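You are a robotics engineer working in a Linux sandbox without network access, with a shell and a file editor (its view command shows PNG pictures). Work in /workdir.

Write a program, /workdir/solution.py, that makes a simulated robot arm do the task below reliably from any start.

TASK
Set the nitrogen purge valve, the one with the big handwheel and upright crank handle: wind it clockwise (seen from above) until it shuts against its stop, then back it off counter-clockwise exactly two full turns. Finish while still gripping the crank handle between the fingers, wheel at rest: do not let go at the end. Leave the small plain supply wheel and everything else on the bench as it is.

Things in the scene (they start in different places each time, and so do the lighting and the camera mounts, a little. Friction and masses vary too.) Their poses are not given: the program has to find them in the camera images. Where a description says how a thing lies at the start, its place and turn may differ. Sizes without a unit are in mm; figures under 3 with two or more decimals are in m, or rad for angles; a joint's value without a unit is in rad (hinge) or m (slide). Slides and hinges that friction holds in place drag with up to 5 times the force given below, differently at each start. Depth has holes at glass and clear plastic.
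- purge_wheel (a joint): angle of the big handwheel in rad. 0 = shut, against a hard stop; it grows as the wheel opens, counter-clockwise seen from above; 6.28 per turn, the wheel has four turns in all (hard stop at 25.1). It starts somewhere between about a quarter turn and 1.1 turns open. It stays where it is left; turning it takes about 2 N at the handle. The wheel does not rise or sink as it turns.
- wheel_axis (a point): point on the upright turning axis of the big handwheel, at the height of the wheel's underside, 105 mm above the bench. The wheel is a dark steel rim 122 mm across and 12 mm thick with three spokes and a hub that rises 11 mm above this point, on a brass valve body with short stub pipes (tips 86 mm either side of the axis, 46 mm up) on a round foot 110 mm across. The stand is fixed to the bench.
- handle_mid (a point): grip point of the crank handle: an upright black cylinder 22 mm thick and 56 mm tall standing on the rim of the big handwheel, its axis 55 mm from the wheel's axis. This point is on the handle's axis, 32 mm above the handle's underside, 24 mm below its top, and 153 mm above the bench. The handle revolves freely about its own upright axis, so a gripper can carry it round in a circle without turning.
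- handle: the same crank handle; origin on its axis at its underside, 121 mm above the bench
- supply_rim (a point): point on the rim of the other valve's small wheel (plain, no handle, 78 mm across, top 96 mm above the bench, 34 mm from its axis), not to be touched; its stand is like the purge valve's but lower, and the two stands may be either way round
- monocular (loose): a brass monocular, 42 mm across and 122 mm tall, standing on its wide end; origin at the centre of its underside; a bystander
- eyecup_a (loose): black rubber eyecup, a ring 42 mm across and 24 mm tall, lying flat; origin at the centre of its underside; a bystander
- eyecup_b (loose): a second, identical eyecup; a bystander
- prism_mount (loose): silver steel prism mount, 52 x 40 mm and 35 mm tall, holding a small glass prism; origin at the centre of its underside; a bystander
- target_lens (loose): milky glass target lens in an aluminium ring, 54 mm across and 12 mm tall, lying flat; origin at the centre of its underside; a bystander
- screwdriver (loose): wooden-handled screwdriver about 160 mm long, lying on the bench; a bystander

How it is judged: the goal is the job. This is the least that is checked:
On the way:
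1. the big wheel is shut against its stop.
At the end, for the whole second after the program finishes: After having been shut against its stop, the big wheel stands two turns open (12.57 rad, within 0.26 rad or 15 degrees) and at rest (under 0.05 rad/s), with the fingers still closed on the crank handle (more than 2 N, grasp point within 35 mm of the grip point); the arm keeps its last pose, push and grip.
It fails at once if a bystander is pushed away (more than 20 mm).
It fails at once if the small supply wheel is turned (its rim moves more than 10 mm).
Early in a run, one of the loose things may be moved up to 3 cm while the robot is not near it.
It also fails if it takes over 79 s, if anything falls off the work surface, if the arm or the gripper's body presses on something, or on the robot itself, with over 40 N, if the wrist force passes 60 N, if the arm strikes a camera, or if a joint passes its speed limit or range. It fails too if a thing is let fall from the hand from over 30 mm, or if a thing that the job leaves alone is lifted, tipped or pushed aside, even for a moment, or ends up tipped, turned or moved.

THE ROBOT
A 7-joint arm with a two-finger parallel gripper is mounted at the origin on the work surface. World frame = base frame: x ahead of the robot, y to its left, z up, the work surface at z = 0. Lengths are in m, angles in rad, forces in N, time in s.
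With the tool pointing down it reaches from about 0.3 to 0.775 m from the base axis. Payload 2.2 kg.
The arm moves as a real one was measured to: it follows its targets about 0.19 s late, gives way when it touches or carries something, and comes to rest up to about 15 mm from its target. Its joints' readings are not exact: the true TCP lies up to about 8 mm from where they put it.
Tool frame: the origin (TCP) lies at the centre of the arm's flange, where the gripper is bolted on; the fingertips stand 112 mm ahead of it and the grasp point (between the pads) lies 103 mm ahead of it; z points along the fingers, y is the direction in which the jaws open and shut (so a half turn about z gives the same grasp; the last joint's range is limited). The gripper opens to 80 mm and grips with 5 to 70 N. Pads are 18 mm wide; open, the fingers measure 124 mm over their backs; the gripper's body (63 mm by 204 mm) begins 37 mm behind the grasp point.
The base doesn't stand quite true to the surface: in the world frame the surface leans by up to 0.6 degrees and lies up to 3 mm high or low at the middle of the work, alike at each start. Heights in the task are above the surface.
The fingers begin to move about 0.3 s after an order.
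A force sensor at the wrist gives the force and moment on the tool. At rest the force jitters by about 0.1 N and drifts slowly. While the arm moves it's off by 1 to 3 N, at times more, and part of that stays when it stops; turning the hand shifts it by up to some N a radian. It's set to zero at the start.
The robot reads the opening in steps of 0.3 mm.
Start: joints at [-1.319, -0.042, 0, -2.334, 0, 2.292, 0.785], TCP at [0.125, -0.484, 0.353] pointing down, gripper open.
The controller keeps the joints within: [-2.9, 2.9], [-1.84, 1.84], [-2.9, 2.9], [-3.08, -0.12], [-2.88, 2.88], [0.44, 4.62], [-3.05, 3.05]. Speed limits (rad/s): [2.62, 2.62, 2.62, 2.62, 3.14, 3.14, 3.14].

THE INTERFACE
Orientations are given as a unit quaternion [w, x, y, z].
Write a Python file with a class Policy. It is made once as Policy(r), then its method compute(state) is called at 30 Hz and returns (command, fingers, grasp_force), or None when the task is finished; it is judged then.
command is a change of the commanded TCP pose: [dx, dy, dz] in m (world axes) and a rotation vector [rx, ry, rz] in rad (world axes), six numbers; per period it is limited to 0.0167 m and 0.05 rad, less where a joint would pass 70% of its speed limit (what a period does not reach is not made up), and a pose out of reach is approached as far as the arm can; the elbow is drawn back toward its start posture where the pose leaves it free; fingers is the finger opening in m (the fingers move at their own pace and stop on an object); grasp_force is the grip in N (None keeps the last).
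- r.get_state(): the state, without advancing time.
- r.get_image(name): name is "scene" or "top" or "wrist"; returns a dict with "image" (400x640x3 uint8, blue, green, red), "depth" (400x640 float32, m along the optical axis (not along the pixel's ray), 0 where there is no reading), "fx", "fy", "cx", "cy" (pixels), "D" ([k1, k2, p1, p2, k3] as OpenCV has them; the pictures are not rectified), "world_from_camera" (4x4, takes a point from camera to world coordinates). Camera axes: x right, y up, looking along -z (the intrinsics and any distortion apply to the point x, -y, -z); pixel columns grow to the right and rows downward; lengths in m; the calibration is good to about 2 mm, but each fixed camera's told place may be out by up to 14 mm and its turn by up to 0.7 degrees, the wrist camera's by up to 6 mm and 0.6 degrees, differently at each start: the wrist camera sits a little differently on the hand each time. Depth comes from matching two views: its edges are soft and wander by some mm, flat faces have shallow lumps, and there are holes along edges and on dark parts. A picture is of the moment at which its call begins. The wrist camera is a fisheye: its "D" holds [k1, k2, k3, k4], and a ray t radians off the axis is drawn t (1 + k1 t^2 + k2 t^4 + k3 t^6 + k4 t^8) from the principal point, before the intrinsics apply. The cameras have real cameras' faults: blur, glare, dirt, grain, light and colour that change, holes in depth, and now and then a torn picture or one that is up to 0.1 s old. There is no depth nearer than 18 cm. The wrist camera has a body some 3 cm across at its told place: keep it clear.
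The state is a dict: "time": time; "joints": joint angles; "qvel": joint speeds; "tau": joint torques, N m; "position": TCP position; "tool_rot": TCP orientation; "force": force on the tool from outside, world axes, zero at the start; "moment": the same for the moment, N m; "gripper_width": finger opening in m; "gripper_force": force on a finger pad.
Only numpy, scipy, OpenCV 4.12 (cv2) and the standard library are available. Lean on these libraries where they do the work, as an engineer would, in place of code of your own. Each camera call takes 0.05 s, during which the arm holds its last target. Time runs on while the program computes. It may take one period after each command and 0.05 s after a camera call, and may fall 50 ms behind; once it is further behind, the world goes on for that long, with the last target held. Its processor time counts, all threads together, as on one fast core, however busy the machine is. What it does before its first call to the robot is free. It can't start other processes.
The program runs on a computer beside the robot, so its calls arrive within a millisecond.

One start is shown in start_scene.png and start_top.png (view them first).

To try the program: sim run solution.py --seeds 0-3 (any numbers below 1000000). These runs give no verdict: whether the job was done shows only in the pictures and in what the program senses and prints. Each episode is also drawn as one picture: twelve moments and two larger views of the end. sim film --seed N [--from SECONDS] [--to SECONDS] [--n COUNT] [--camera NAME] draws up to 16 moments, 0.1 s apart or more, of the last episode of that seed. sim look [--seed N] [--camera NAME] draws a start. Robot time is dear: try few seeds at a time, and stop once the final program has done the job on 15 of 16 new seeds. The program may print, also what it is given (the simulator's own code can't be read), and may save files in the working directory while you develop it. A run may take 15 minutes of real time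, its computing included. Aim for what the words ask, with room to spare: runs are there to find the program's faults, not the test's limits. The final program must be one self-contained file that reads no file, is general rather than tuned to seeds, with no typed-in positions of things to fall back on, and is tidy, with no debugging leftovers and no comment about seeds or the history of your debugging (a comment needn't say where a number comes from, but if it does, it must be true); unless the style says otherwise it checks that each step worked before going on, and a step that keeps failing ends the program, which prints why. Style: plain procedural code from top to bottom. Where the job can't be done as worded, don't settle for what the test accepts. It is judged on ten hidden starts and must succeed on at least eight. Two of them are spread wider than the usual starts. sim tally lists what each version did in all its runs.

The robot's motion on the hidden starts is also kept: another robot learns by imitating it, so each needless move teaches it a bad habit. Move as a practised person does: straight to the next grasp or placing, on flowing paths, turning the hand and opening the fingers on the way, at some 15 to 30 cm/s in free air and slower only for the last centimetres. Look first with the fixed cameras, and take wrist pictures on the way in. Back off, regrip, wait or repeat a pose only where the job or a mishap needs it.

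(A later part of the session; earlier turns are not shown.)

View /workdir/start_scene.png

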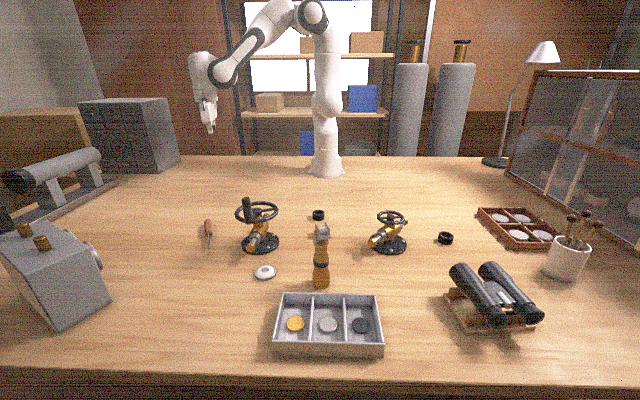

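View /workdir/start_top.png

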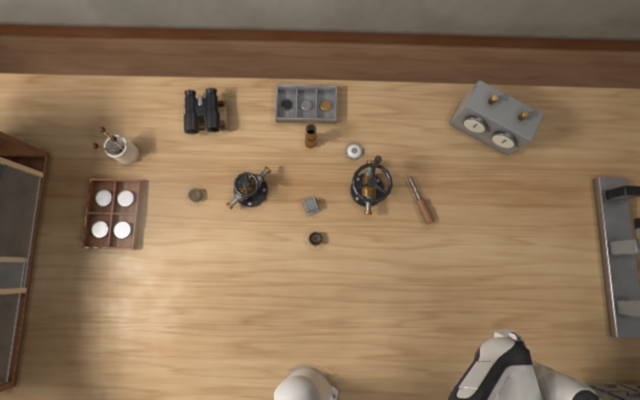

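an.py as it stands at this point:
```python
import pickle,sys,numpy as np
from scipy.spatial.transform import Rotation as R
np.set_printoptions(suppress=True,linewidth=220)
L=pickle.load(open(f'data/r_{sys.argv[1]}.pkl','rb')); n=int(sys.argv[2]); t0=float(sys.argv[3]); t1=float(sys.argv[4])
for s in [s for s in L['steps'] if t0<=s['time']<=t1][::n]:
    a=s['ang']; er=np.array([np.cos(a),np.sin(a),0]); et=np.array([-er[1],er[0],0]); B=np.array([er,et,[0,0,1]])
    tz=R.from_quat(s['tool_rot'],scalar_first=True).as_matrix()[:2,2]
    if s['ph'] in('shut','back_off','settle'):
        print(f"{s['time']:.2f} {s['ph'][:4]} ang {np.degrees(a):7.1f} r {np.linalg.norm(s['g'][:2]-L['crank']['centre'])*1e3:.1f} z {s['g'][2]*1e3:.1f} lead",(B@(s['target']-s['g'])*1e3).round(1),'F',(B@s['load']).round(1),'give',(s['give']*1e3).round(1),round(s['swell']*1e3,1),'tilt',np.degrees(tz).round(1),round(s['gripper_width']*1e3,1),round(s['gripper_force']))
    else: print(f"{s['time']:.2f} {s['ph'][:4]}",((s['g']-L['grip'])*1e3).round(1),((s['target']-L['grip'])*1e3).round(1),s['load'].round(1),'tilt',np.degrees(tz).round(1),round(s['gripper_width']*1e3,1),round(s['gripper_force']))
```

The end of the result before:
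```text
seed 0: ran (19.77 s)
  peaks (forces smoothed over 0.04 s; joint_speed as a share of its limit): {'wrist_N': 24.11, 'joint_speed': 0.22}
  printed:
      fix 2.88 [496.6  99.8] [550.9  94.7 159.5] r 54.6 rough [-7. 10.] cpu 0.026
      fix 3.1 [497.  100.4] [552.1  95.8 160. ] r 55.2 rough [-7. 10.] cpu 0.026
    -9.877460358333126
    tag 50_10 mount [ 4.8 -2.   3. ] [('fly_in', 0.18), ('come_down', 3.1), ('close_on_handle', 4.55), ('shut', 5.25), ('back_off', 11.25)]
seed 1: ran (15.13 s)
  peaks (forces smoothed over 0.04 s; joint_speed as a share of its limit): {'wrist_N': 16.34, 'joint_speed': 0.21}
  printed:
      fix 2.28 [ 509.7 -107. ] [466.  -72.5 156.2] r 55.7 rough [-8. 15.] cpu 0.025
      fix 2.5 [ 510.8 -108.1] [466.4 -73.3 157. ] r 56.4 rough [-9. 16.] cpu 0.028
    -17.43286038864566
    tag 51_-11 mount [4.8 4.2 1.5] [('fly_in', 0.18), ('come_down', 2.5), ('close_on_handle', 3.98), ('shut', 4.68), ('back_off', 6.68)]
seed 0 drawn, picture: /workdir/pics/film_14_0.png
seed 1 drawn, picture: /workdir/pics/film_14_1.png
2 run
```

```bash
cd /workdir; python3 an.py 50_10 4 2.5 20; echo; python3 an.py 51_-11 3 3.5 8
```

View /workdir/pics/film_14_0.png

```text
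2.52 fly_ [-141.5 -173.3  141.1] [ -99.8 -121.4  144.9] [-0.9 -0.3 -0.3] tilt [ 0.8 -1.6] 80.0 0
2.65 fly_ [-121.  -141.7  143.3] [-78.1 -91.2 145. ] [0.1 0.1 0.1] tilt [ 1.1 -1. ] 80.0 0
2.78 fly_ [-100.7 -111.   144.4] [-56.4 -61.  145. ] [ 0.7  0.1 -1.1] tilt [ 1.1 -0.6] 80.0 0
2.97 fly_ [-72.6 -70.2 144.9] [-31.8 -26.6 145. ] [0.4 0.8 0.7] tilt [ 1.  -0.6] 80.0 0
3.10 come [-54.7 -45.7 144.2] [-16.9  -5.9 144.7] [0. 0. 0.] tilt [ 1.  -0.4] 80.0 0
3.28 come [-31.6 -14.9 143.4] [ -6.8   4.2 134.2] [0. 0. 0.] tilt [ 1.  -0.1] 80.0 0
3.42 come [-20.2  -1.1 138.9] [ -3.8   3.7 119.1] [0. 0. 0.] tilt [0.8 0.1] 80.0 0
3.55 come [-15.3   3.2 128.2] [-1.7  1.7 99.8] [0. 0. 0.] tilt [-0.1  0.1] 73.9 0
3.68 come [-11.8   0.7 113. ] [-0.3  0.3 78.1] [0. 0. 0.] tilt [-0.8  0.1] 61.0 0
3.82 come [-7.3 -2.2 94.5] [ 0.6  0.3 55.9] [ 0.7  0.4 -0.5] tilt [-0.9  0.3] 55.5 0
3.95 come [-4.8 -3.5 72.3] [ 2.6  1.8 35.1] [-0.1  0.6 -1.1] tilt [-1.1  0.4] 55.0 0
4.08 come [-3.4 -2.6 49.7] [ 4.2  3.  17.7] [-0.  -0.3 -0.9] tilt [-1.2  0.4] 55.0 0
4.22 come [-2.1 -0.6 29.4] [5.2 3.6 5.3] [ 0.  -0.  -0.7] tilt [-1.3  0.4] 55.0 0
4.35 come [-0.8  1.  13.1] [5.7 3.4 0.1] [-0.1  0.1 -1.6] tilt [-1.4  0.5] 55.0 0
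4.48 come [-0.1  1.6  2.1] [5.9 2.8 0.3] [-0.2  0.8 -1.6] tilt [-1.5  0.5] 55.0 0
4.62 clos [ 0.2  1.  -1.8] [5.9 2.7 0.4] [-0.2 -0.  -0.4] tilt [-1.5  0.4] 55.0 0
4.75 clos [ 0.6  0.3 -2.5] [5.9 2.7 0.4] [-0.1 -0.1  0. ] tilt [-1.4  0.1] 55.0 0
4.88 clos [ 0.8 -0.  -3.2] [5.9 2.7 0.4] [-0.   0.   0.1] tilt [-1.3 -0.1] 53.9 0
5.02 clos [ 0.9 -0.3 -3.8] [5.9 2.7 0.4] [ 0. -0. -0.] tilt [-1.3 -0.3] 42.6 0
5.15 clos [ 1.  -0.6 -4.4] [5.9 2.7 0.4] [-0.3  0.  -0.3] tilt [-1.2 -0.5] 29.5 0
5.28 shut ang    -4.8 r 55.0 z 155.5 lead [5.3 4.  4.9] F [-1.   0.1  0.8] give [5.7 3.5 4.8] -0.1 tilt [-1.3 -0.7] 21.3 50
5.42 shut ang    -4.8 r 55.0 z 155.5 lead [4.8 1.9 5.1] F [-2.1 -0.5  1.2] give [5.4 3.5 5. ] -0.4 tilt [-1.3 -0.7] 21.3 50
5.55 shut ang    -4.9 r 55.0 z 155.5 lead [ 3.6 -4.4  5.2] F [-2.1  0.3  1.4] give [5.2 3.5 5.1] -0.6 tilt [-1.3 -0.8] 21.3 50
5.68 shut ang    -5.1 r 55.0 z 155.5 lead [  0.9 -13.    5.4] F [-2.2  2.6  0.9] give [4.9 3.6 5.3] -0.9 tilt [-1.4 -0.6] 21.3 50
5.82 shut ang    -8.4 r 55.1 z 155.4 lead [ -2.4 -18.5   5.5] F [-1.9  3.   0.9] give [4.6 3.6 5.4] -1.2 tilt [-1.4 -0.5] 21.3 50
5.95 shut ang   -16.2 r 55.5 z 155.4 lead [ -4.6 -19.7   5.7] F [-0.8  3.   0.7] give [4.4 3.6 5.5] -1.4 tilt [-1.4 -0.4] 21.3 50
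6.08 shut ang   -25.3 r 55.9 z 155.3 lead [ -6.2 -19.8   5.8] F [-0.4  3.3 -0.2] give [4.3 3.7 5.5] -1.5 tilt [-1.2 -0.4] 21.3 50
6.22 shut ang   -34.3 r 56.2 z 155.2 lead [ -7.8 -20.3   5.8] F [ 1.   2.4 -0.2] give [4.3 3.6 5.5] -1.5 tilt [-1.1 -0.4] 21.3 50
6.35 shut ang   -43.3 r 56.6 z 155.2 lead [ -9.1 -20.9   5.9] F [ 1.4  2.9 -0.3] give [4.4 3.5 5.5] -1.3 tilt [-0.9 -0.4] 21.3 50
6.48 shut ang   -52.5 r 56.9 z 155.1 lead [-10.3 -21.6   5.8] F [ 1.9  2.7 -0.8] give [4.6 3.4 5.4] -1.1 tilt [-0.9 -0.5] 21.3 50
6.62 shut ang   -61.9 r 57.2 z 155.1 lead [-11.2 -22.2   5.7] F [ 2.2  3.2 -0.8] give [4.8 3.1 5.2] -0.8 tilt [-0.9 -0.5] 21.3 50
6.75 shut ang   -71.5 r 57.4 z 155.0 lead [-11.8 -22.9   5.7] F [ 3.   3.2 -0.7] give [4.9 2.7 5.1] -0.4 tilt [-0.9 -0.6] 21.3 50
6.88 shut ang   -81.0 r 57.5 z 155.0 lead [-12.2 -23.6   5.6] F [ 3.3  3.4 -0.2] give [5.  2.3 5.1] 0.0 tilt [-0.9 -0.7] 21.3 50
7.02 shut ang   -90.8 r 57.6 z 155.0 lead [-12.4 -24.4   5.6] F [ 3.8  3.  -0.6] give [5.  1.8 5. ] 0.5 tilt [-1.  -0.7] 21.3 50
7.15 shut ang  -100.7 r 57.6 z 155.0 lead [-12.2 -25.    5.6] F [ 3.6  3.3 -0. ] give [5.  1.3 5. ] 1.0 tilt [-1.1 -0.8] 21.3 50
7.28 shut ang  -111.0 r 57.5 z 155.0 lead [-11.8 -25.4   5.5] F [ 4.   3.2 -0.5] give [4.8 0.8 4.9] 1.5 tilt [-1.2 -0.8] 21.3 50
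7.42 shut ang  -121.5 r 57.3 z 155.0 lead [-11.1 -25.7   5.4] F [ 3.9  2.5 -0.1] give [4.6 0.4 4.9] 2.1 tilt [-1.4 -0.8] 21.3 50
7.55 shut ang  -132.0 r 57.0 z 155.0 lead [-10.2 -25.9   5.4] F [ 3.2  3.1 -0.2] give [4.3 0.  4.8] 2.5 tilt [-1.4 -0.8] 21.3 50
7.68 shut ang  -142.7 r 56.6 z 155.1 lead [ -9.2 -26.    5.3] F [ 3.7  2.5 -0. ] give [ 3.9 -0.3  4.8] 3.0 tilt [-1.5 -0.8] 21.3 50
7.82 shut ang  -153.4 r 56.2 z 155.2 lead [ -8.1 -26.1   5.2] F [ 2.4  2.5 -0.3] give [ 3.6 -0.5  4.8] 3.3 tilt [-1.5 -0.9] 21.3 50
7.95 shut ang  -163.9 r 55.8 z 155.2 lead [ -7.2 -26.3   5.1] F [2.7 2.6 0.1] give [ 3.3 -0.6  4.8] 3.7 tilt [-1.5 -0.9] 21.3 50
8.08 shut ang  -174.4 r 55.5 z 155.4 lead [ -6.6 -26.4   4.7] F [-1.9  2.5 -5.6] give [ 3.2 -0.6  4.5] 3.8 tilt [-1.4 -0.9] 21.3 50
8.22 shut ang  -183.9 r 55.4 z 155.5 lead [ -7.6 -27.2   4. ] F [-3.4  2.6 -4.6] give [ 3.6 -0.6  3.9] 3.4 tilt [-1.  -0.8] 21.3 50
8.35 shut ang  -192.2 r 55.0 z 155.6 lead [ -8.5 -29.1   3.4] F [-1.1  3.4 -2.7] give [ 3.9 -0.7  3.4] 3.1 tilt [-0.8 -0.7] 21.3 50
8.48 shut ang  -201.5 r 54.6 z 155.6 lead [ -8.5 -30.2   3.1] F [-0.1  3.1 -1.4] give [ 3.9 -0.7  3.2] 3.1 tilt [-0.7 -0.6] 21.3 50
8.62 shut ang  -212.0 r 54.3 z 155.7 lead [ -7.5 -30.4   2.8] F [-0.   3.5 -1.1] give [ 3.9 -0.7  3. ] 3.1 tilt [-0.4 -0.4] 21.3 50
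8.75 shut ang  -222.9 r 53.9 z 155.8 lead [ -6.4 -30.2   2.6] F [-0.2  2.4 -0.4] give [ 3.9 -0.7  2.9] 3.1 tilt [-0.3 -0.3] 21.3 50
8.88 shut ang  -233.5 r 53.6 z 155.9 lead [ -5.2 -30.2   2.5] F [-0.1  2.9 -0.7] give [ 3.9 -0.7  2.8] 3.1 tilt [-0.3 -0.1] 21.3 50
9.02 shut ang  -244.1 r 53.2 z 155.9 lead [ -4.  -30.1   2.4] F [ 0.   2.9 -0. ] give [ 3.9 -0.7  2.8] 3.1 tilt [-0.4  0. ] 21.3 50
9.15 shut ang  -254.7 r 52.9 z 156.0 lead [ -2.8 -29.8   2.4] F [ 0.1  2.5 -0. ] give [ 3.9 -0.7  2.8] 3.1 tilt [-0.4  0.2] 21.3 50
9.28 shut ang  -265.3 r 52.6 z 156.0 lead [ -1.5 -29.5   2.3] F [ 0.1  2.7 -0.1] give [ 3.9 -0.7  2.7] 3.1 tilt [-0.4  0.2] 21.3 50
9.42 shut ang  -276.0 r 52.5 z 156.0 lead [ -0.3 -29.    2.3] F [0.1 2.8 0.3] give [ 3.9 -0.6  2.7] 3.1 tilt [-0.4  0.3] 21.3 50
9.55 shut ang  -286.6 r 52.4 z 156.0 lead [  0.9 -28.3   2.3] F [ 0.2  2.6 -0.1] give [ 3.9 -0.6  2.7] 3.1 tilt [-0.4  0.3] 21.3 50
9.68 shut ang  -297.3 r 52.4 z 156.0 lead [  2.  -27.5   2.3] F [0.1 2.4 0.3] give [ 3.9 -0.6  2.8] 3.1 tilt [-0.4  0.3] 21.3 50
9.82 shut ang  -307.8 r 52.5 z 156.0 lead [  2.8 -26.6   2.3] F [ 0.1  2.6 -0. ] give [ 3.9 -0.6  2.8] 3.1 tilt [-0.3  0.2] 21.3 50
9.95 shut ang  -318.1 r 52.7 z 156.0 lead [  3.2 -25.9   2.3] F [-0.1  3.   0.2] give [ 3.9 -0.6  2.8] 3.1 tilt [-0.3  0. ] 21.3 50
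10.08 shut ang  -328.1 r 53.0 z 156.0 lead [  3.5 -25.3   2.4] F [0.4 3.1 0.1] give [ 3.9 -0.6  2.8] 3.1 tilt [-0.2 -0.1] 21.3 50
10.22 shut ang  -338.5 r 53.3 z 156.0 lead [  3.8 -24.3   2.4] F [-0.2  3.3  0.2] give [ 4.  -0.6  2.8] 3.2 tilt [-0.1 -0.2] 21.3 50
10.35 shut ang  -349.3 r 53.8 z 155.9 lead [  4.1 -22.8   2.5] F [ 0.3  2.5 -0.3] give [ 4.  -0.6  2.8] 3.2 tilt [ 0.  -0.3] 21.3 50
10.48 shut ang  -360.1 r 54.4 z 155.7 lead [  3.5 -21.2   2.9] F [-3.4  2.4  5. ] give [ 3.8 -0.6  3.1] 3.0 tilt [-0.1 -0.4] 21.3 50
10.62 shut ang  -369.4 r 55.1 z 155.7 lead [  1.3 -21.    3.6] F [-5.6  2.   4.5] give [ 3.1 -0.5  3.7] 2.2 tilt [-0.4 -0.5] 21.3 50
10.75 shut ang  -377.1 r 55.4 z 155.6 lead [ -1.  -22.4   4.2] F [-3.6  2.3  3.3] give [ 2.5 -0.4  4.2] 1.7 tilt [-0.6 -0.5] 21.3 50
10.88 shut ang  -385.8 r 55.8 z 155.5 lead [ -2.6 -23.    4.5] F [-1.6  2.8  1.6] give [ 2.2 -0.3  4.5] 1.4 tilt [-0.8 -0.6] 21.3 50
11.02 shut ang  -387.6 r 55.7 z 155.4 lead [ -6.2 -30.    4.3] F [ 2.2 10.7 -1.8] give [ 2.3 -0.3  4.2] 1.5 tilt [-0.5 -0.3] 21.3 50
11.15 shut ang  -387.8 r 55.5 z 155.4 lead [-11.  -37.8   4. ] F [ 4.5 15.4 -3.3] give [ 2.7 -0.5  3.9] 1.9 tilt [ 0.1 -0.1] 21.3 50
11.28 back ang  -388.1 r 55.2 z 155.4 lead [-12.6 -41.7   3.5] F [ 7.7 19.9 -4.3] give [ 3.5 -0.9  3.3] 2.8 tilt [0.8 0.2] 21.3 50
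11.42 back ang  -388.2 r 55.0 z 155.3 lead [ -9.3 -41.6   2.9] F [ 9.2 21.9 -4.7] give [ 4.5 -1.5  2.7] 4.0 tilt [1.4 0.3] 21.3 50
11.55 back ang  -388.3 r 55.0 z 155.3 lead [ -3.6 -38.3   2.3] F [ 8.3 22.6 -4.1] give [ 5.5 -2.   2.1] 5.1 tilt [1.5 0.4] 21.3 50
11.68 back ang  -388.2 r 55.1 z 155.4 lead [  5.  -29.4   1.7] F [ 7.6 22.  -4.9] give [ 6.4 -2.5  1.5] 6.2 tilt [1.5 0.4] 21.3 50
11.82 back ang  -388.0 r 55.4 z 155.5 lead [ 12.2 -13.5   1.1] F [ 1.3 16.8 -2. ] give [ 7.  -2.8  1. ] 6.8 tilt [1.5 0.4] 21.3 50
11.95 back ang  -387.6 r 55.6 z 155.5 lead [13.1  7.4  0.9] F [-1.8  9.4 -0.3] give [ 6.9 -2.8  0.9] 6.7 tilt [1.1 0.4] 21.3 50
12.08 back ang  -386.8 r 55.9 z 155.5 lead [ 6.  27.5  1. ] F [-3.8 -2.2  2.1] give [ 6.5 -2.6  1. ] 6.2 tilt [-0.   0.2] 21.3 50
12.22 back ang  -382.3 r 55.7 z 155.6 lead [-4.1 40.9  1.2] F [-2.5 -4.2  1.2] give [ 6.1 -2.4  1.2] 5.8 tilt [-0.7  0.2] 21.3 50
12.35 back ang  -366.8 r 54.7 z 155.7 lead [-7.4 43.   1.2] F [-0.1 -3.4  1.1] give [ 6.  -2.3  1.3] 5.6 tilt [-0.5  0.2] 21.3 50
12.48 back ang  -345.1 r 53.9 z 155.7 lead [-7.4 39.8  1.6] F [-6.2 -2.9  7.2] give [ 5.6 -2.4  1.8] 5.3 tilt [-0.4  0.2] 21.3 50
12.62 back ang  -324.4 r 53.2 z 155.8 lead [-9.8 37.8  2.4] F [-4.6 -3.   5.1] give [ 4.8 -2.8  2.7] 4.4 tilt [-0.9 -0. ] 21.3 50
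12.75 back ang  -305.9 r 52.7 z 155.9 lead [-13.4  38.5   2.8] F [-2.9 -2.9  3.5] give [ 4.5 -3.1  3.1] 4.0 tilt [-1.2 -0.1] 21.3 50
12.88 back ang  -288.2 r 52.4 z 155.9 lead [-17.   40.6   3.1] F [ 1.3 -3.   1.9] give [ 4.5 -3.2  3.4] 3.9 tilt [-1.  -0.1] 21.3 50
13.02 back ang  -268.8 r 52.3 z 155.8 lead [-19.1  42.5   3.3] F [ 3.4 -4.   1. ] give [ 4.5 -2.8  3.6] 4.3 tilt [-0.7 -0. ] 21.3 50
13.15 back ang  -247.6 r 52.8 z 155.8 lead [-19.4  43.9   3.6] F [ 4.5 -4.1  1.2] give [ 4.4 -2.1  3.8] 5.0 tilt [-0.8 -0.2] 21.3 50
13.28 back ang  -225.2 r 53.5 z 155.7 lead [-18.7  44.8   3.8] F [ 4.7 -3.8  0.5] give [ 4.  -1.7  3.9] 5.5 tilt [-1.  -0.4] 21.3 50
13.42 back ang  -201.6 r 54.3 z 155.5 lead [-16.5  44.8   4. ] F [ 4.4 -4.7  0.8] give [ 3.6 -1.4  4. ] 6.1 tilt [-1.3 -0.6] 21.3 50
13.55 back ang  -176.4 r 55.4 z 155.4 lead [-13.1  43.2   4.2] F [ 2.1 -4.4 -1.4] give [ 3.1 -1.4  4. ] 6.6 tilt [-1.4 -0.7] 21.3 50
13.68 back ang  -151.6 r 56.8 z 155.2 lead [-11.4  40.6   3.6] F [-7.5 -2.5 -7.2] give [ 3.5 -1.2  3.2] 6.1 tilt [-1.  -0.6] 21.3 50
13.82 back ang  -132.5 r 57.3 z 155.1 lead [-13.   42.2   3. ] F [-2.  -3.  -2.9] give [ 4.  -0.8  2.6] 5.5 tilt [-0.5 -0.4] 21.3 50
13.95 back ang  -115.3 r 57.6 z 155.2 lead [-14.8  45.4   2.7] F [-0.2 -3.9 -1.2] give [ 4.1 -0.7  2.3] 5.4 tilt [-0.2 -0.5] 21.3 50
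14.08 back ang   -97.7 r 57.6 z 155.2 lead [-15.8  47.8   2.5] F [ 0.7 -3.6 -0.7] give [ 4.  -0.7  2.1] 5.4 tilt [-0.3 -0.6] 21.3 50
14.22 back ang   -78.4 r 57.6 z 155.3 lead [-15.5  48.5   2.2] F [-1.3 -3.1 -0.8] give [ 4.  -0.7  2. ] 5.4 tilt [-0.4 -0.7] 21.3 50
14.35 back ang   -58.4 r 57.1 z 155.4 lead [-14.4  48.1   2. ] F [-0.6 -3.2 -0. ] give [ 4.  -0.6  1.9] 5.3 tilt [-0.4 -0.7] 21.3 50
14.48 back ang   -37.9 r 56.2 z 155.6 lead [-12.7  47.1   1.9] F [ 0.1 -3.3  0.7] give [ 4.  -0.6  1.9] 5.3 tilt [-0.3 -0.6] 21.3 50
14.62 back ang   -16.3 r 55.2 z 155.7 lead [-10.2  45.1   1.9] F [ 0.5 -3.8  1.1] give [ 4.1 -0.7  2.1] 5.4 tilt [-0.1 -0.5] 21.3 50
14.75 back ang     6.5 r 54.1 z 155.9 lead [-7.7 41.8  2. ] F [-0.7 -3.7  2.2] give [ 4.1 -0.7  2.3] 5.4 tilt [-0.1 -0.3] 21.3 50
14.88 back ang    28.7 r 53.6 z 155.9 lead [-8.1 38.7  2.8] F [-8.5 -3.5  6.6] give [ 3.3 -1.   3.1] 4.5 tilt [-0.6 -0.3] 21.3 50
15.02 back ang    47.5 r 52.9 z 156.0 lead [-10.8  39.1   3.2] F [-3.7 -3.4  2.5] give [ 2.8 -1.4  3.6] 3.9 tilt [-1.  -0.3] 21.3 50
15.15 back ang    65.5 r 52.5 z 155.9 lead [-13.7  40.6   3.5] F [-0.6 -2.7  1.8] give [ 2.7 -1.6  3.9] 3.7 tilt [-1.1 -0.3] 21.3 50
15.28 back ang    84.3 r 52.4 z 155.9 lead [-15.7  42.3   3.7] F [ 2.3 -3.6  1.1] give [ 2.7 -1.4  4.1] 3.8 tilt [-0.9 -0.2] 21.3 50
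15.42 back ang   104.7 r 52.6 z 155.9 lead [-16.3  43.3   3.9] F [ 4.1 -3.3  1.6] give [ 2.6 -1.   4.2] 4.3 tilt [-0.8 -0.2] 21.3 50
15.55 back ang   126.4 r 53.3 z 155.8 lead [-16.3  43.5   4.1] F [ 2.  -3.1  0.1] give [ 2.5 -0.6  4.3] 4.6 tilt [-0.9 -0.3] 21.3 50
15.68 back ang   148.7 r 54.0 z 155.6 lead [-15.6  43.4   4.3] F [ 3.  -4.1 -0. ] give [ 2.2 -0.4  4.4] 5.0 tilt [-1.1 -0.5] 21.3 50
15.82 back ang   172.2 r 55.0 z 155.4 lead [-13.9  42.4   4.5] F [ 2.5 -3.9 -0.6] give [ 1.9 -0.3  4.3] 5.3 tilt [-1.4 -0.6] 21.3 50
15.95 back ang   196.3 r 56.1 z 155.3 lead [-12.2  40.5   4.3] F [-1.3 -3.7 -3.3] give [ 1.8 -0.3  4. ] 5.4 tilt [-1.4 -0.5] 21.3 50
16.08 back ang   217.7 r 57.1 z 155.2 lead [-13.8  40.    3.4] F [-6.5 -1.9 -6.3] give [2.5 0.1 3.1] 4.6 tilt [-0.8 -0.4] 21.3 50
16.22 back ang   235.0 r 57.4 z 155.1 lead [-16.2  43.    3.1] F [ 0.  -3.  -1.8] give [2.7 0.2 2.7] 4.4 tilt [-0.4 -0.4] 21.3 50
16.35 back ang   252.2 r 57.6 z 155.2 lead [-17.5  45.5   2.8] F [ 1.7 -3.1 -1.7] give [2.6 0.2 2.4] 4.5 tilt [-0.3 -0.5] 21.3 50
16.48 back ang   270.6 r 57.6 z 155.3 lead [-14.6  44.2   2.5] F [ 1.8 -2.9 -1.8] give [ 2.6 -0.1  2.2] 4.7 tilt [-0.4 -0.7] 21.3 50
16.62 back ang   289.3 r 57.4 z 155.3 lead [-8.3 37.7  2.3] F [-0.4 -3.1 -0.3] give [ 2.6 -0.1  2.1] 4.7 tilt [-0.4 -0.8] 21.3 50
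16.75 back ang   305.1 r 57.0 z 155.4 lead [-2.  27.9  2.3] F [-1.4 -2.6  1. ] give [2.5 0.  2.2] 4.5 tilt [-0.3 -0.7] 21.3 50
16.88 back ang   315.8 r 56.6 z 155.5 lead [ 2.  18.3  2.4] F [-0.9 -2.   1.2] give [2.4 0.2 2.4] 4.4 tilt [-0.3 -0.7] 21.3 50
17.02 back ang   320.9 r 56.4 z 155.6 lead [ 3.2 13.   2.5] F [-1.7 -2.2  1.2] give [2.3 0.3 2.5] 4.2 tilt [-0.3 -0.7] 21.3 50
17.15 back ang   321.9 r 56.4 z 155.6 lead [ 3.1 11.9  2.6] F [-1.7 -2.5  0.8] give [2.1 0.4 2.6] 4.0 tilt [-0.3 -0.6] 21.3 50
17.28 back ang   321.9 r 56.4 z 155.6 lead [ 2.6 11.8  2.7] F [-1.6 -2.3  0.9] give [1.9 0.6 2.8] 3.8 tilt [-0.3 -0.6] 21.3 50
17.42 back ang   322.0 r 56.4 z 155.6 lead [ 2.3 11.8  2.8] F [-1.2 -2.5  0.5] give [1.8 0.7 2.8] 3.6 tilt [-0.3 -0.6] 21.3 50
17.55 back ang   322.0 r 56.3 z 155.6 lead [ 2.1 11.7  2.9] F [-0.8 -2.3  0.4] give [1.7 0.7 2.9] 3.5 tilt [-0.3 -0.6] 21.3 50
17.68 back ang   322.0 r 56.3 z 155.6 lead [ 1.9 11.7  3. ] F [-0.7 -2.4  0.3] give [1.6 0.8 3. ] 3.4 tilt [-0.3 -0.6] 21.3 50
17.82 back ang   322.0 r 56.3 z 155.6 lead [ 1.8 11.7  3. ] F [-0.4 -2.5  0.4] give [1.5 0.8 3. ] 3.3 tilt [-0.3 -0.6] 21.3 50
17.95 back ang   322.0 r 56.3 z 155.6 lead [ 1.8 11.7  3. ] F [-0.2 -2.3  0.2] give [1.5 0.9 3. ] 3.3 tilt [-0.3 -0.6] 21.3 50
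18.08 back ang   322.0 r 56.3 z 155.6 lead [ 1.7 11.6  3. ] F [ 0.1 -2.3 -0. ] give [1.5 0.9 3.1] 3.2 tilt [-0.3 -0.6] 21.3 50
18.22 back ang   322.1 r 56.3 z 155.6 lead [ 1.8 11.6  3. ] F [ 0.3 -2.3 -0. ] give [1.5 0.9 3.1] 3.3 tilt [-0.3 -0.6] 21.3 50
18.35 back ang   322.1 r 56.3 z 155.6 lead [ 1.9 11.6  3. ] F [ 0.3 -2.3 -0.3] give [1.6 0.8 3. ] 3.3 tilt [-0.3 -0.6] 21.3 50

3.52 come [-3.5 -1.2 46.1] [ 4.2  2.  14.3] [-1.2  0.1 -0.4] tilt [-0.8  0.5] 55.0 0
3.62 come [-2.4  0.3 31.2] [5.  2.  5.5] [ 0.2  0.2 -1.2] tilt [-0.9  0.5] 55.0 0
3.72 come [-1.2  1.5 18.5] [5.4 1.7 0.6] [ 0.   0.4 -0.7] tilt [-0.9  0.6] 55.0 0
3.82 come [-0.2  1.9  8.5] [ 5.6  1.1 -0. ] [ 0.5  0.4 -1. ] tilt [-1.   0.7] 55.0 0
3.92 come [0.1 1.7 1.7] [ 5.6  0.6 -0.1] [-0.4  0.6 -1.1] tilt [-1.1  0.8] 55.0 0
4.02 clos [ 0.   1.2 -1.3] [ 5.6  0.5 -0.1] [-0.1  0.1 -0.4] tilt [-1.2  0.8] 55.0 0
4.12 clos [ 0.1  0.6 -1.6] [ 5.6  0.5 -0.1] [0.1 0.1 0.1] tilt [-1.1  0.8] 55.0 0
4.22 clos [ 0.2  0.5 -1.7] [ 5.6  0.5 -0.1] [-0.  -0.1  0.1] tilt [-1.1  0.7] 55.0 0
4.32 clos [ 0.2  0.5 -1.8] [ 5.6  0.5 -0.1] [0.1 0.1 0.1] tilt [-1.1  0.7] 53.9 0
4.42 clos [ 0.2  0.5 -1.9] [ 5.6  0.5 -0.1] [0.1 0.1 0.2] tilt [-1.1  0.6] 45.8 0
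4.52 clos [ 0.2  0.5 -2. ] [ 5.6  0.5 -0.1] [0.1 0.1 0. ] tilt [-1.1  0.6] 36.0 0
4.62 clos [ 0.2  0.4 -2.1] [ 5.6  0.5 -0.1] [0.  0.1 0. ] tilt [-1.2  0.5] 26.0 0
4.72 shut ang   142.3 r 54.8 z 155.0 lead [-2.9 -2.3  2.1] F [ 3.4 -1.8  1.4] give [ 3.8 -0.3  2.2] 0.1 tilt [-0.9  0.5] 21.3 50
4.82 shut ang   142.1 r 54.9 z 155.0 lead [-2.6 -3.4  2.5] F [2.  0.9 3.3] give [ 3.6 -0.2  2.5] 0.3 tilt [-0.9  0.4] 21.3 50
4.92 shut ang   142.1 r 54.9 z 155.0 lead [-2.4 -7.   2.8] F [1.6 1.  3.1] give [ 3.5 -0.1  2.8] 0.5 tilt [-0.9  0.4] 21.3 50
5.02 shut ang   142.0 r 55.0 z 155.0 lead [ -3.1 -12.9   3.1] F [1.1 2.4 3.3] give [ 3.4 -0.   3.2] 0.6 tilt [-0.9  0.3] 21.3 50
5.12 shut ang   141.9 r 54.9 z 155.1 lead [ -4.5 -19.7   3.4] F [1.6 5.5 4.2] give [3.2 0.1 3.5] 0.8 tilt [-0.9  0.3] 21.3 50
5.22 shut ang   141.5 r 54.9 z 155.2 lead [ -6.7 -26.2   3.7] F [1.3 7.1 1.7] give [3.1 0.2 3.9] 1.0 tilt [-0.9  0.3] 21.3 50
5.32 shut ang   139.8 r 54.9 z 155.2 lead [ -9.2 -31.3   3.5] F [1.2 7.9 0.3] give [3.1 0.2 3.8] 1.0 tilt [-0.8  0.2] 21.3 50
5.42 shut ang   135.4 r 54.8 z 155.3 lead [-10.4 -34.    3.4] F [ 0.8  7.9 -0.7] give [3.  0.3 3.7] 1.1 tilt [-0.8  0.1] 21.3 50
5.52 shut ang   129.0 r 54.6 z 155.4 lead [-10.4 -35.1   3.4] F [0.7 7.7 0.2] give [3.  0.3 3.7] 1.2 tilt [-0.8  0.1] 21.3 50
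5.62 shut ang   121.8 r 54.4 z 155.4 lead [ -9.8 -35.4   3.3] F [1.2 7.6 0. ] give [2.9 0.4 3.7] 1.2 tilt [-0.8  0.2] 21.3 50
5.72 shut ang   114.3 r 54.2 z 155.4 lead [ -9.1 -35.6   3.3] F [ 1.   7.9 -0.2] give [2.9 0.5 3.7] 1.3 tilt [-0.9  0.2] 21.3 50
5.82 shut ang   106.8 r 54.0 z 155.5 lead [ -8.3 -35.7   3.2] F [ 0.9  7.8 -0. ] give [2.8 0.6 3.7] 1.4 tilt [-0.9  0.3] 21.3 50
5.92 shut ang    99.4 r 53.8 z 155.5 lead [ -7.6 -35.8   3.2] F [1.1 7.9 0.1] give [2.8 0.7 3.7] 1.5 tilt [-1.   0.4] 21.3 50
6.02 shut ang    92.0 r 53.6 z 155.5 lead [ -6.9 -35.8   3.2] F [1.2 7.6 0.4] give [2.8 0.8 3.8] 1.6 tilt [-1.   0.5] 21.3 50
6.12 shut ang    84.6 r 53.4 z 155.5 lead [ -6.3 -35.8   3.3] F [1.2 7.6 0.5] give [2.8 0.8 3.8] 1.7 tilt [-1.   0.6] 21.3 50
6.22 shut ang    77.2 r 53.3 z 155.5 lead [ -5.6 -35.7   3.3] F [1.2 7.8 0.9] give [2.8 0.9 3.9] 1.8 tilt [-1.   0.6] 21.3 50
6.32 shut ang    69.8 r 53.2 z 155.5 lead [ -5.1 -35.6   3.4] F [0.6 7.9 0. ] give [2.9 1.  3.9] 1.9 tilt [-1.   0.7] 21.3 50
6.42 shut ang    62.4 r 53.1 z 155.5 lead [ -4.6 -35.4   3.4] F [0.9 7.7 0.6] give [2.9 1.1 4. ] 2.0 tilt [-1.   0.7] 21.3 50
6.52 shut ang    55.1 r 53.0 z 155.5 lead [ -4.3 -35.3   3.4] F [0.5 7.6 0.3] give [2.9 1.1 4. ] 2.0 tilt [-0.9  0.7] 21.3 50
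6.62 shut ang    47.8 r 53.0 z 155.5 lead [ -3.9 -35.1   3.5] F [ 1.   7.9 -0. ] give [3.  1.2 4. ] 2.1 tilt [-0.9  0.7] 21.3 50
6.72 back ang    44.3 r 53.0 z 155.6 lead [ -3.2 -34.1   3.7] F [-0.8 11.  -3.3] give [3.  1.3 4.3] 2.2 tilt [-1.3  0.8] 21.3 50
6.82 back ang    43.9 r 53.0 z 155.5 lead [ -2.4 -33.3   4.1] F [ 0.9 16.4  2.8] give [3.1 1.3 4.6] 2.2 tilt [-1.6  0.8] 21.3 50
6.92 back ang    43.9 r 53.0 z 155.5 lead [ -0.9 -31.1   4.3] F [ 0.6 16.2  2.1] give [3.1 1.4 4.8] 2.3 tilt [-1.7  0.8] 21.3 50
7.02 back ang    44.0 r 53.1 z 155.5 lead [  1.7 -26.2   4.6] F [-0.2 15.3  3.1] give [3.1 1.4 5.1] 2.3 tilt [-1.7  0.7] 21.3 50
7.12 back ang    44.1 r 53.2 z 155.4 lead [  4.5 -18.1   5. ] F [-2.3 14.6  4.8] give [3.  1.3 5.5] 2.2 tilt [-1.8  0.7] 21.3 50
7.22 back ang    44.2 r 53.3 z 155.4 lead [ 5.9 -6.6  5.6] F [-4.4 12.5  5.2] give [2.8 1.  6. ] 1.8 tilt [-1.8  0.6] 21.3 50
7.32 back ang    44.6 r 53.4 z 155.4 lead [4.4 7.1 6. ] F [-4.9  7.   3.1] give [2.4 0.6 6.5] 1.3 tilt [-1.8  0.5] 21.3 50
7.42 back ang    45.0 r 53.4 z 155.4 lead [-0.4 21.   6.1] F [-3.3 -0.3  0.3] give [2.1 0.4 6.5] 0.9 tilt [-1.8  0.4] 21.3 50
7.52 back ang    45.6 r 53.3 z 155.4 lead [-8.  33.4  6. ] F [-0.7 -7.3 -1.6] give [2.  0.3 6.4] 0.8 tilt [-1.2  0.2] 21.3 50
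7.62 back ang    48.8 r 53.1 z 155.4 lead [-16.   41.9   5.9] F [ 2.4 -8.2 -1.3] give [2.1 0.4 6.3] 0.9 tilt [-0.5  0.1] 21.3 50
7.72 back ang    57.9 r 53.1 z 155.4 lead [-20.6  45.5   5.8] F [ 4.2 -8.5 -0.8] give [2.3 0.7 6.2] 1.3 tilt [-0.2 -0. ] 21.3 50
7.82 back ang    71.0 r 53.2 z 155.5 lead [-22.5  46.7   5.7] F [ 4.7 -7.6 -0.5] give [2.5 1.  6.2] 1.7 tilt [-0.1 -0.1] 21.3 50
7.92 back ang    85.7 r 53.3 z 155.4 lead [-23.   47.2   5.6] F [ 5.4 -7.7 -1.2] give [2.6 1.6 6. ] 2.2 tilt [-0.2 -0. ] 21.3 50
```

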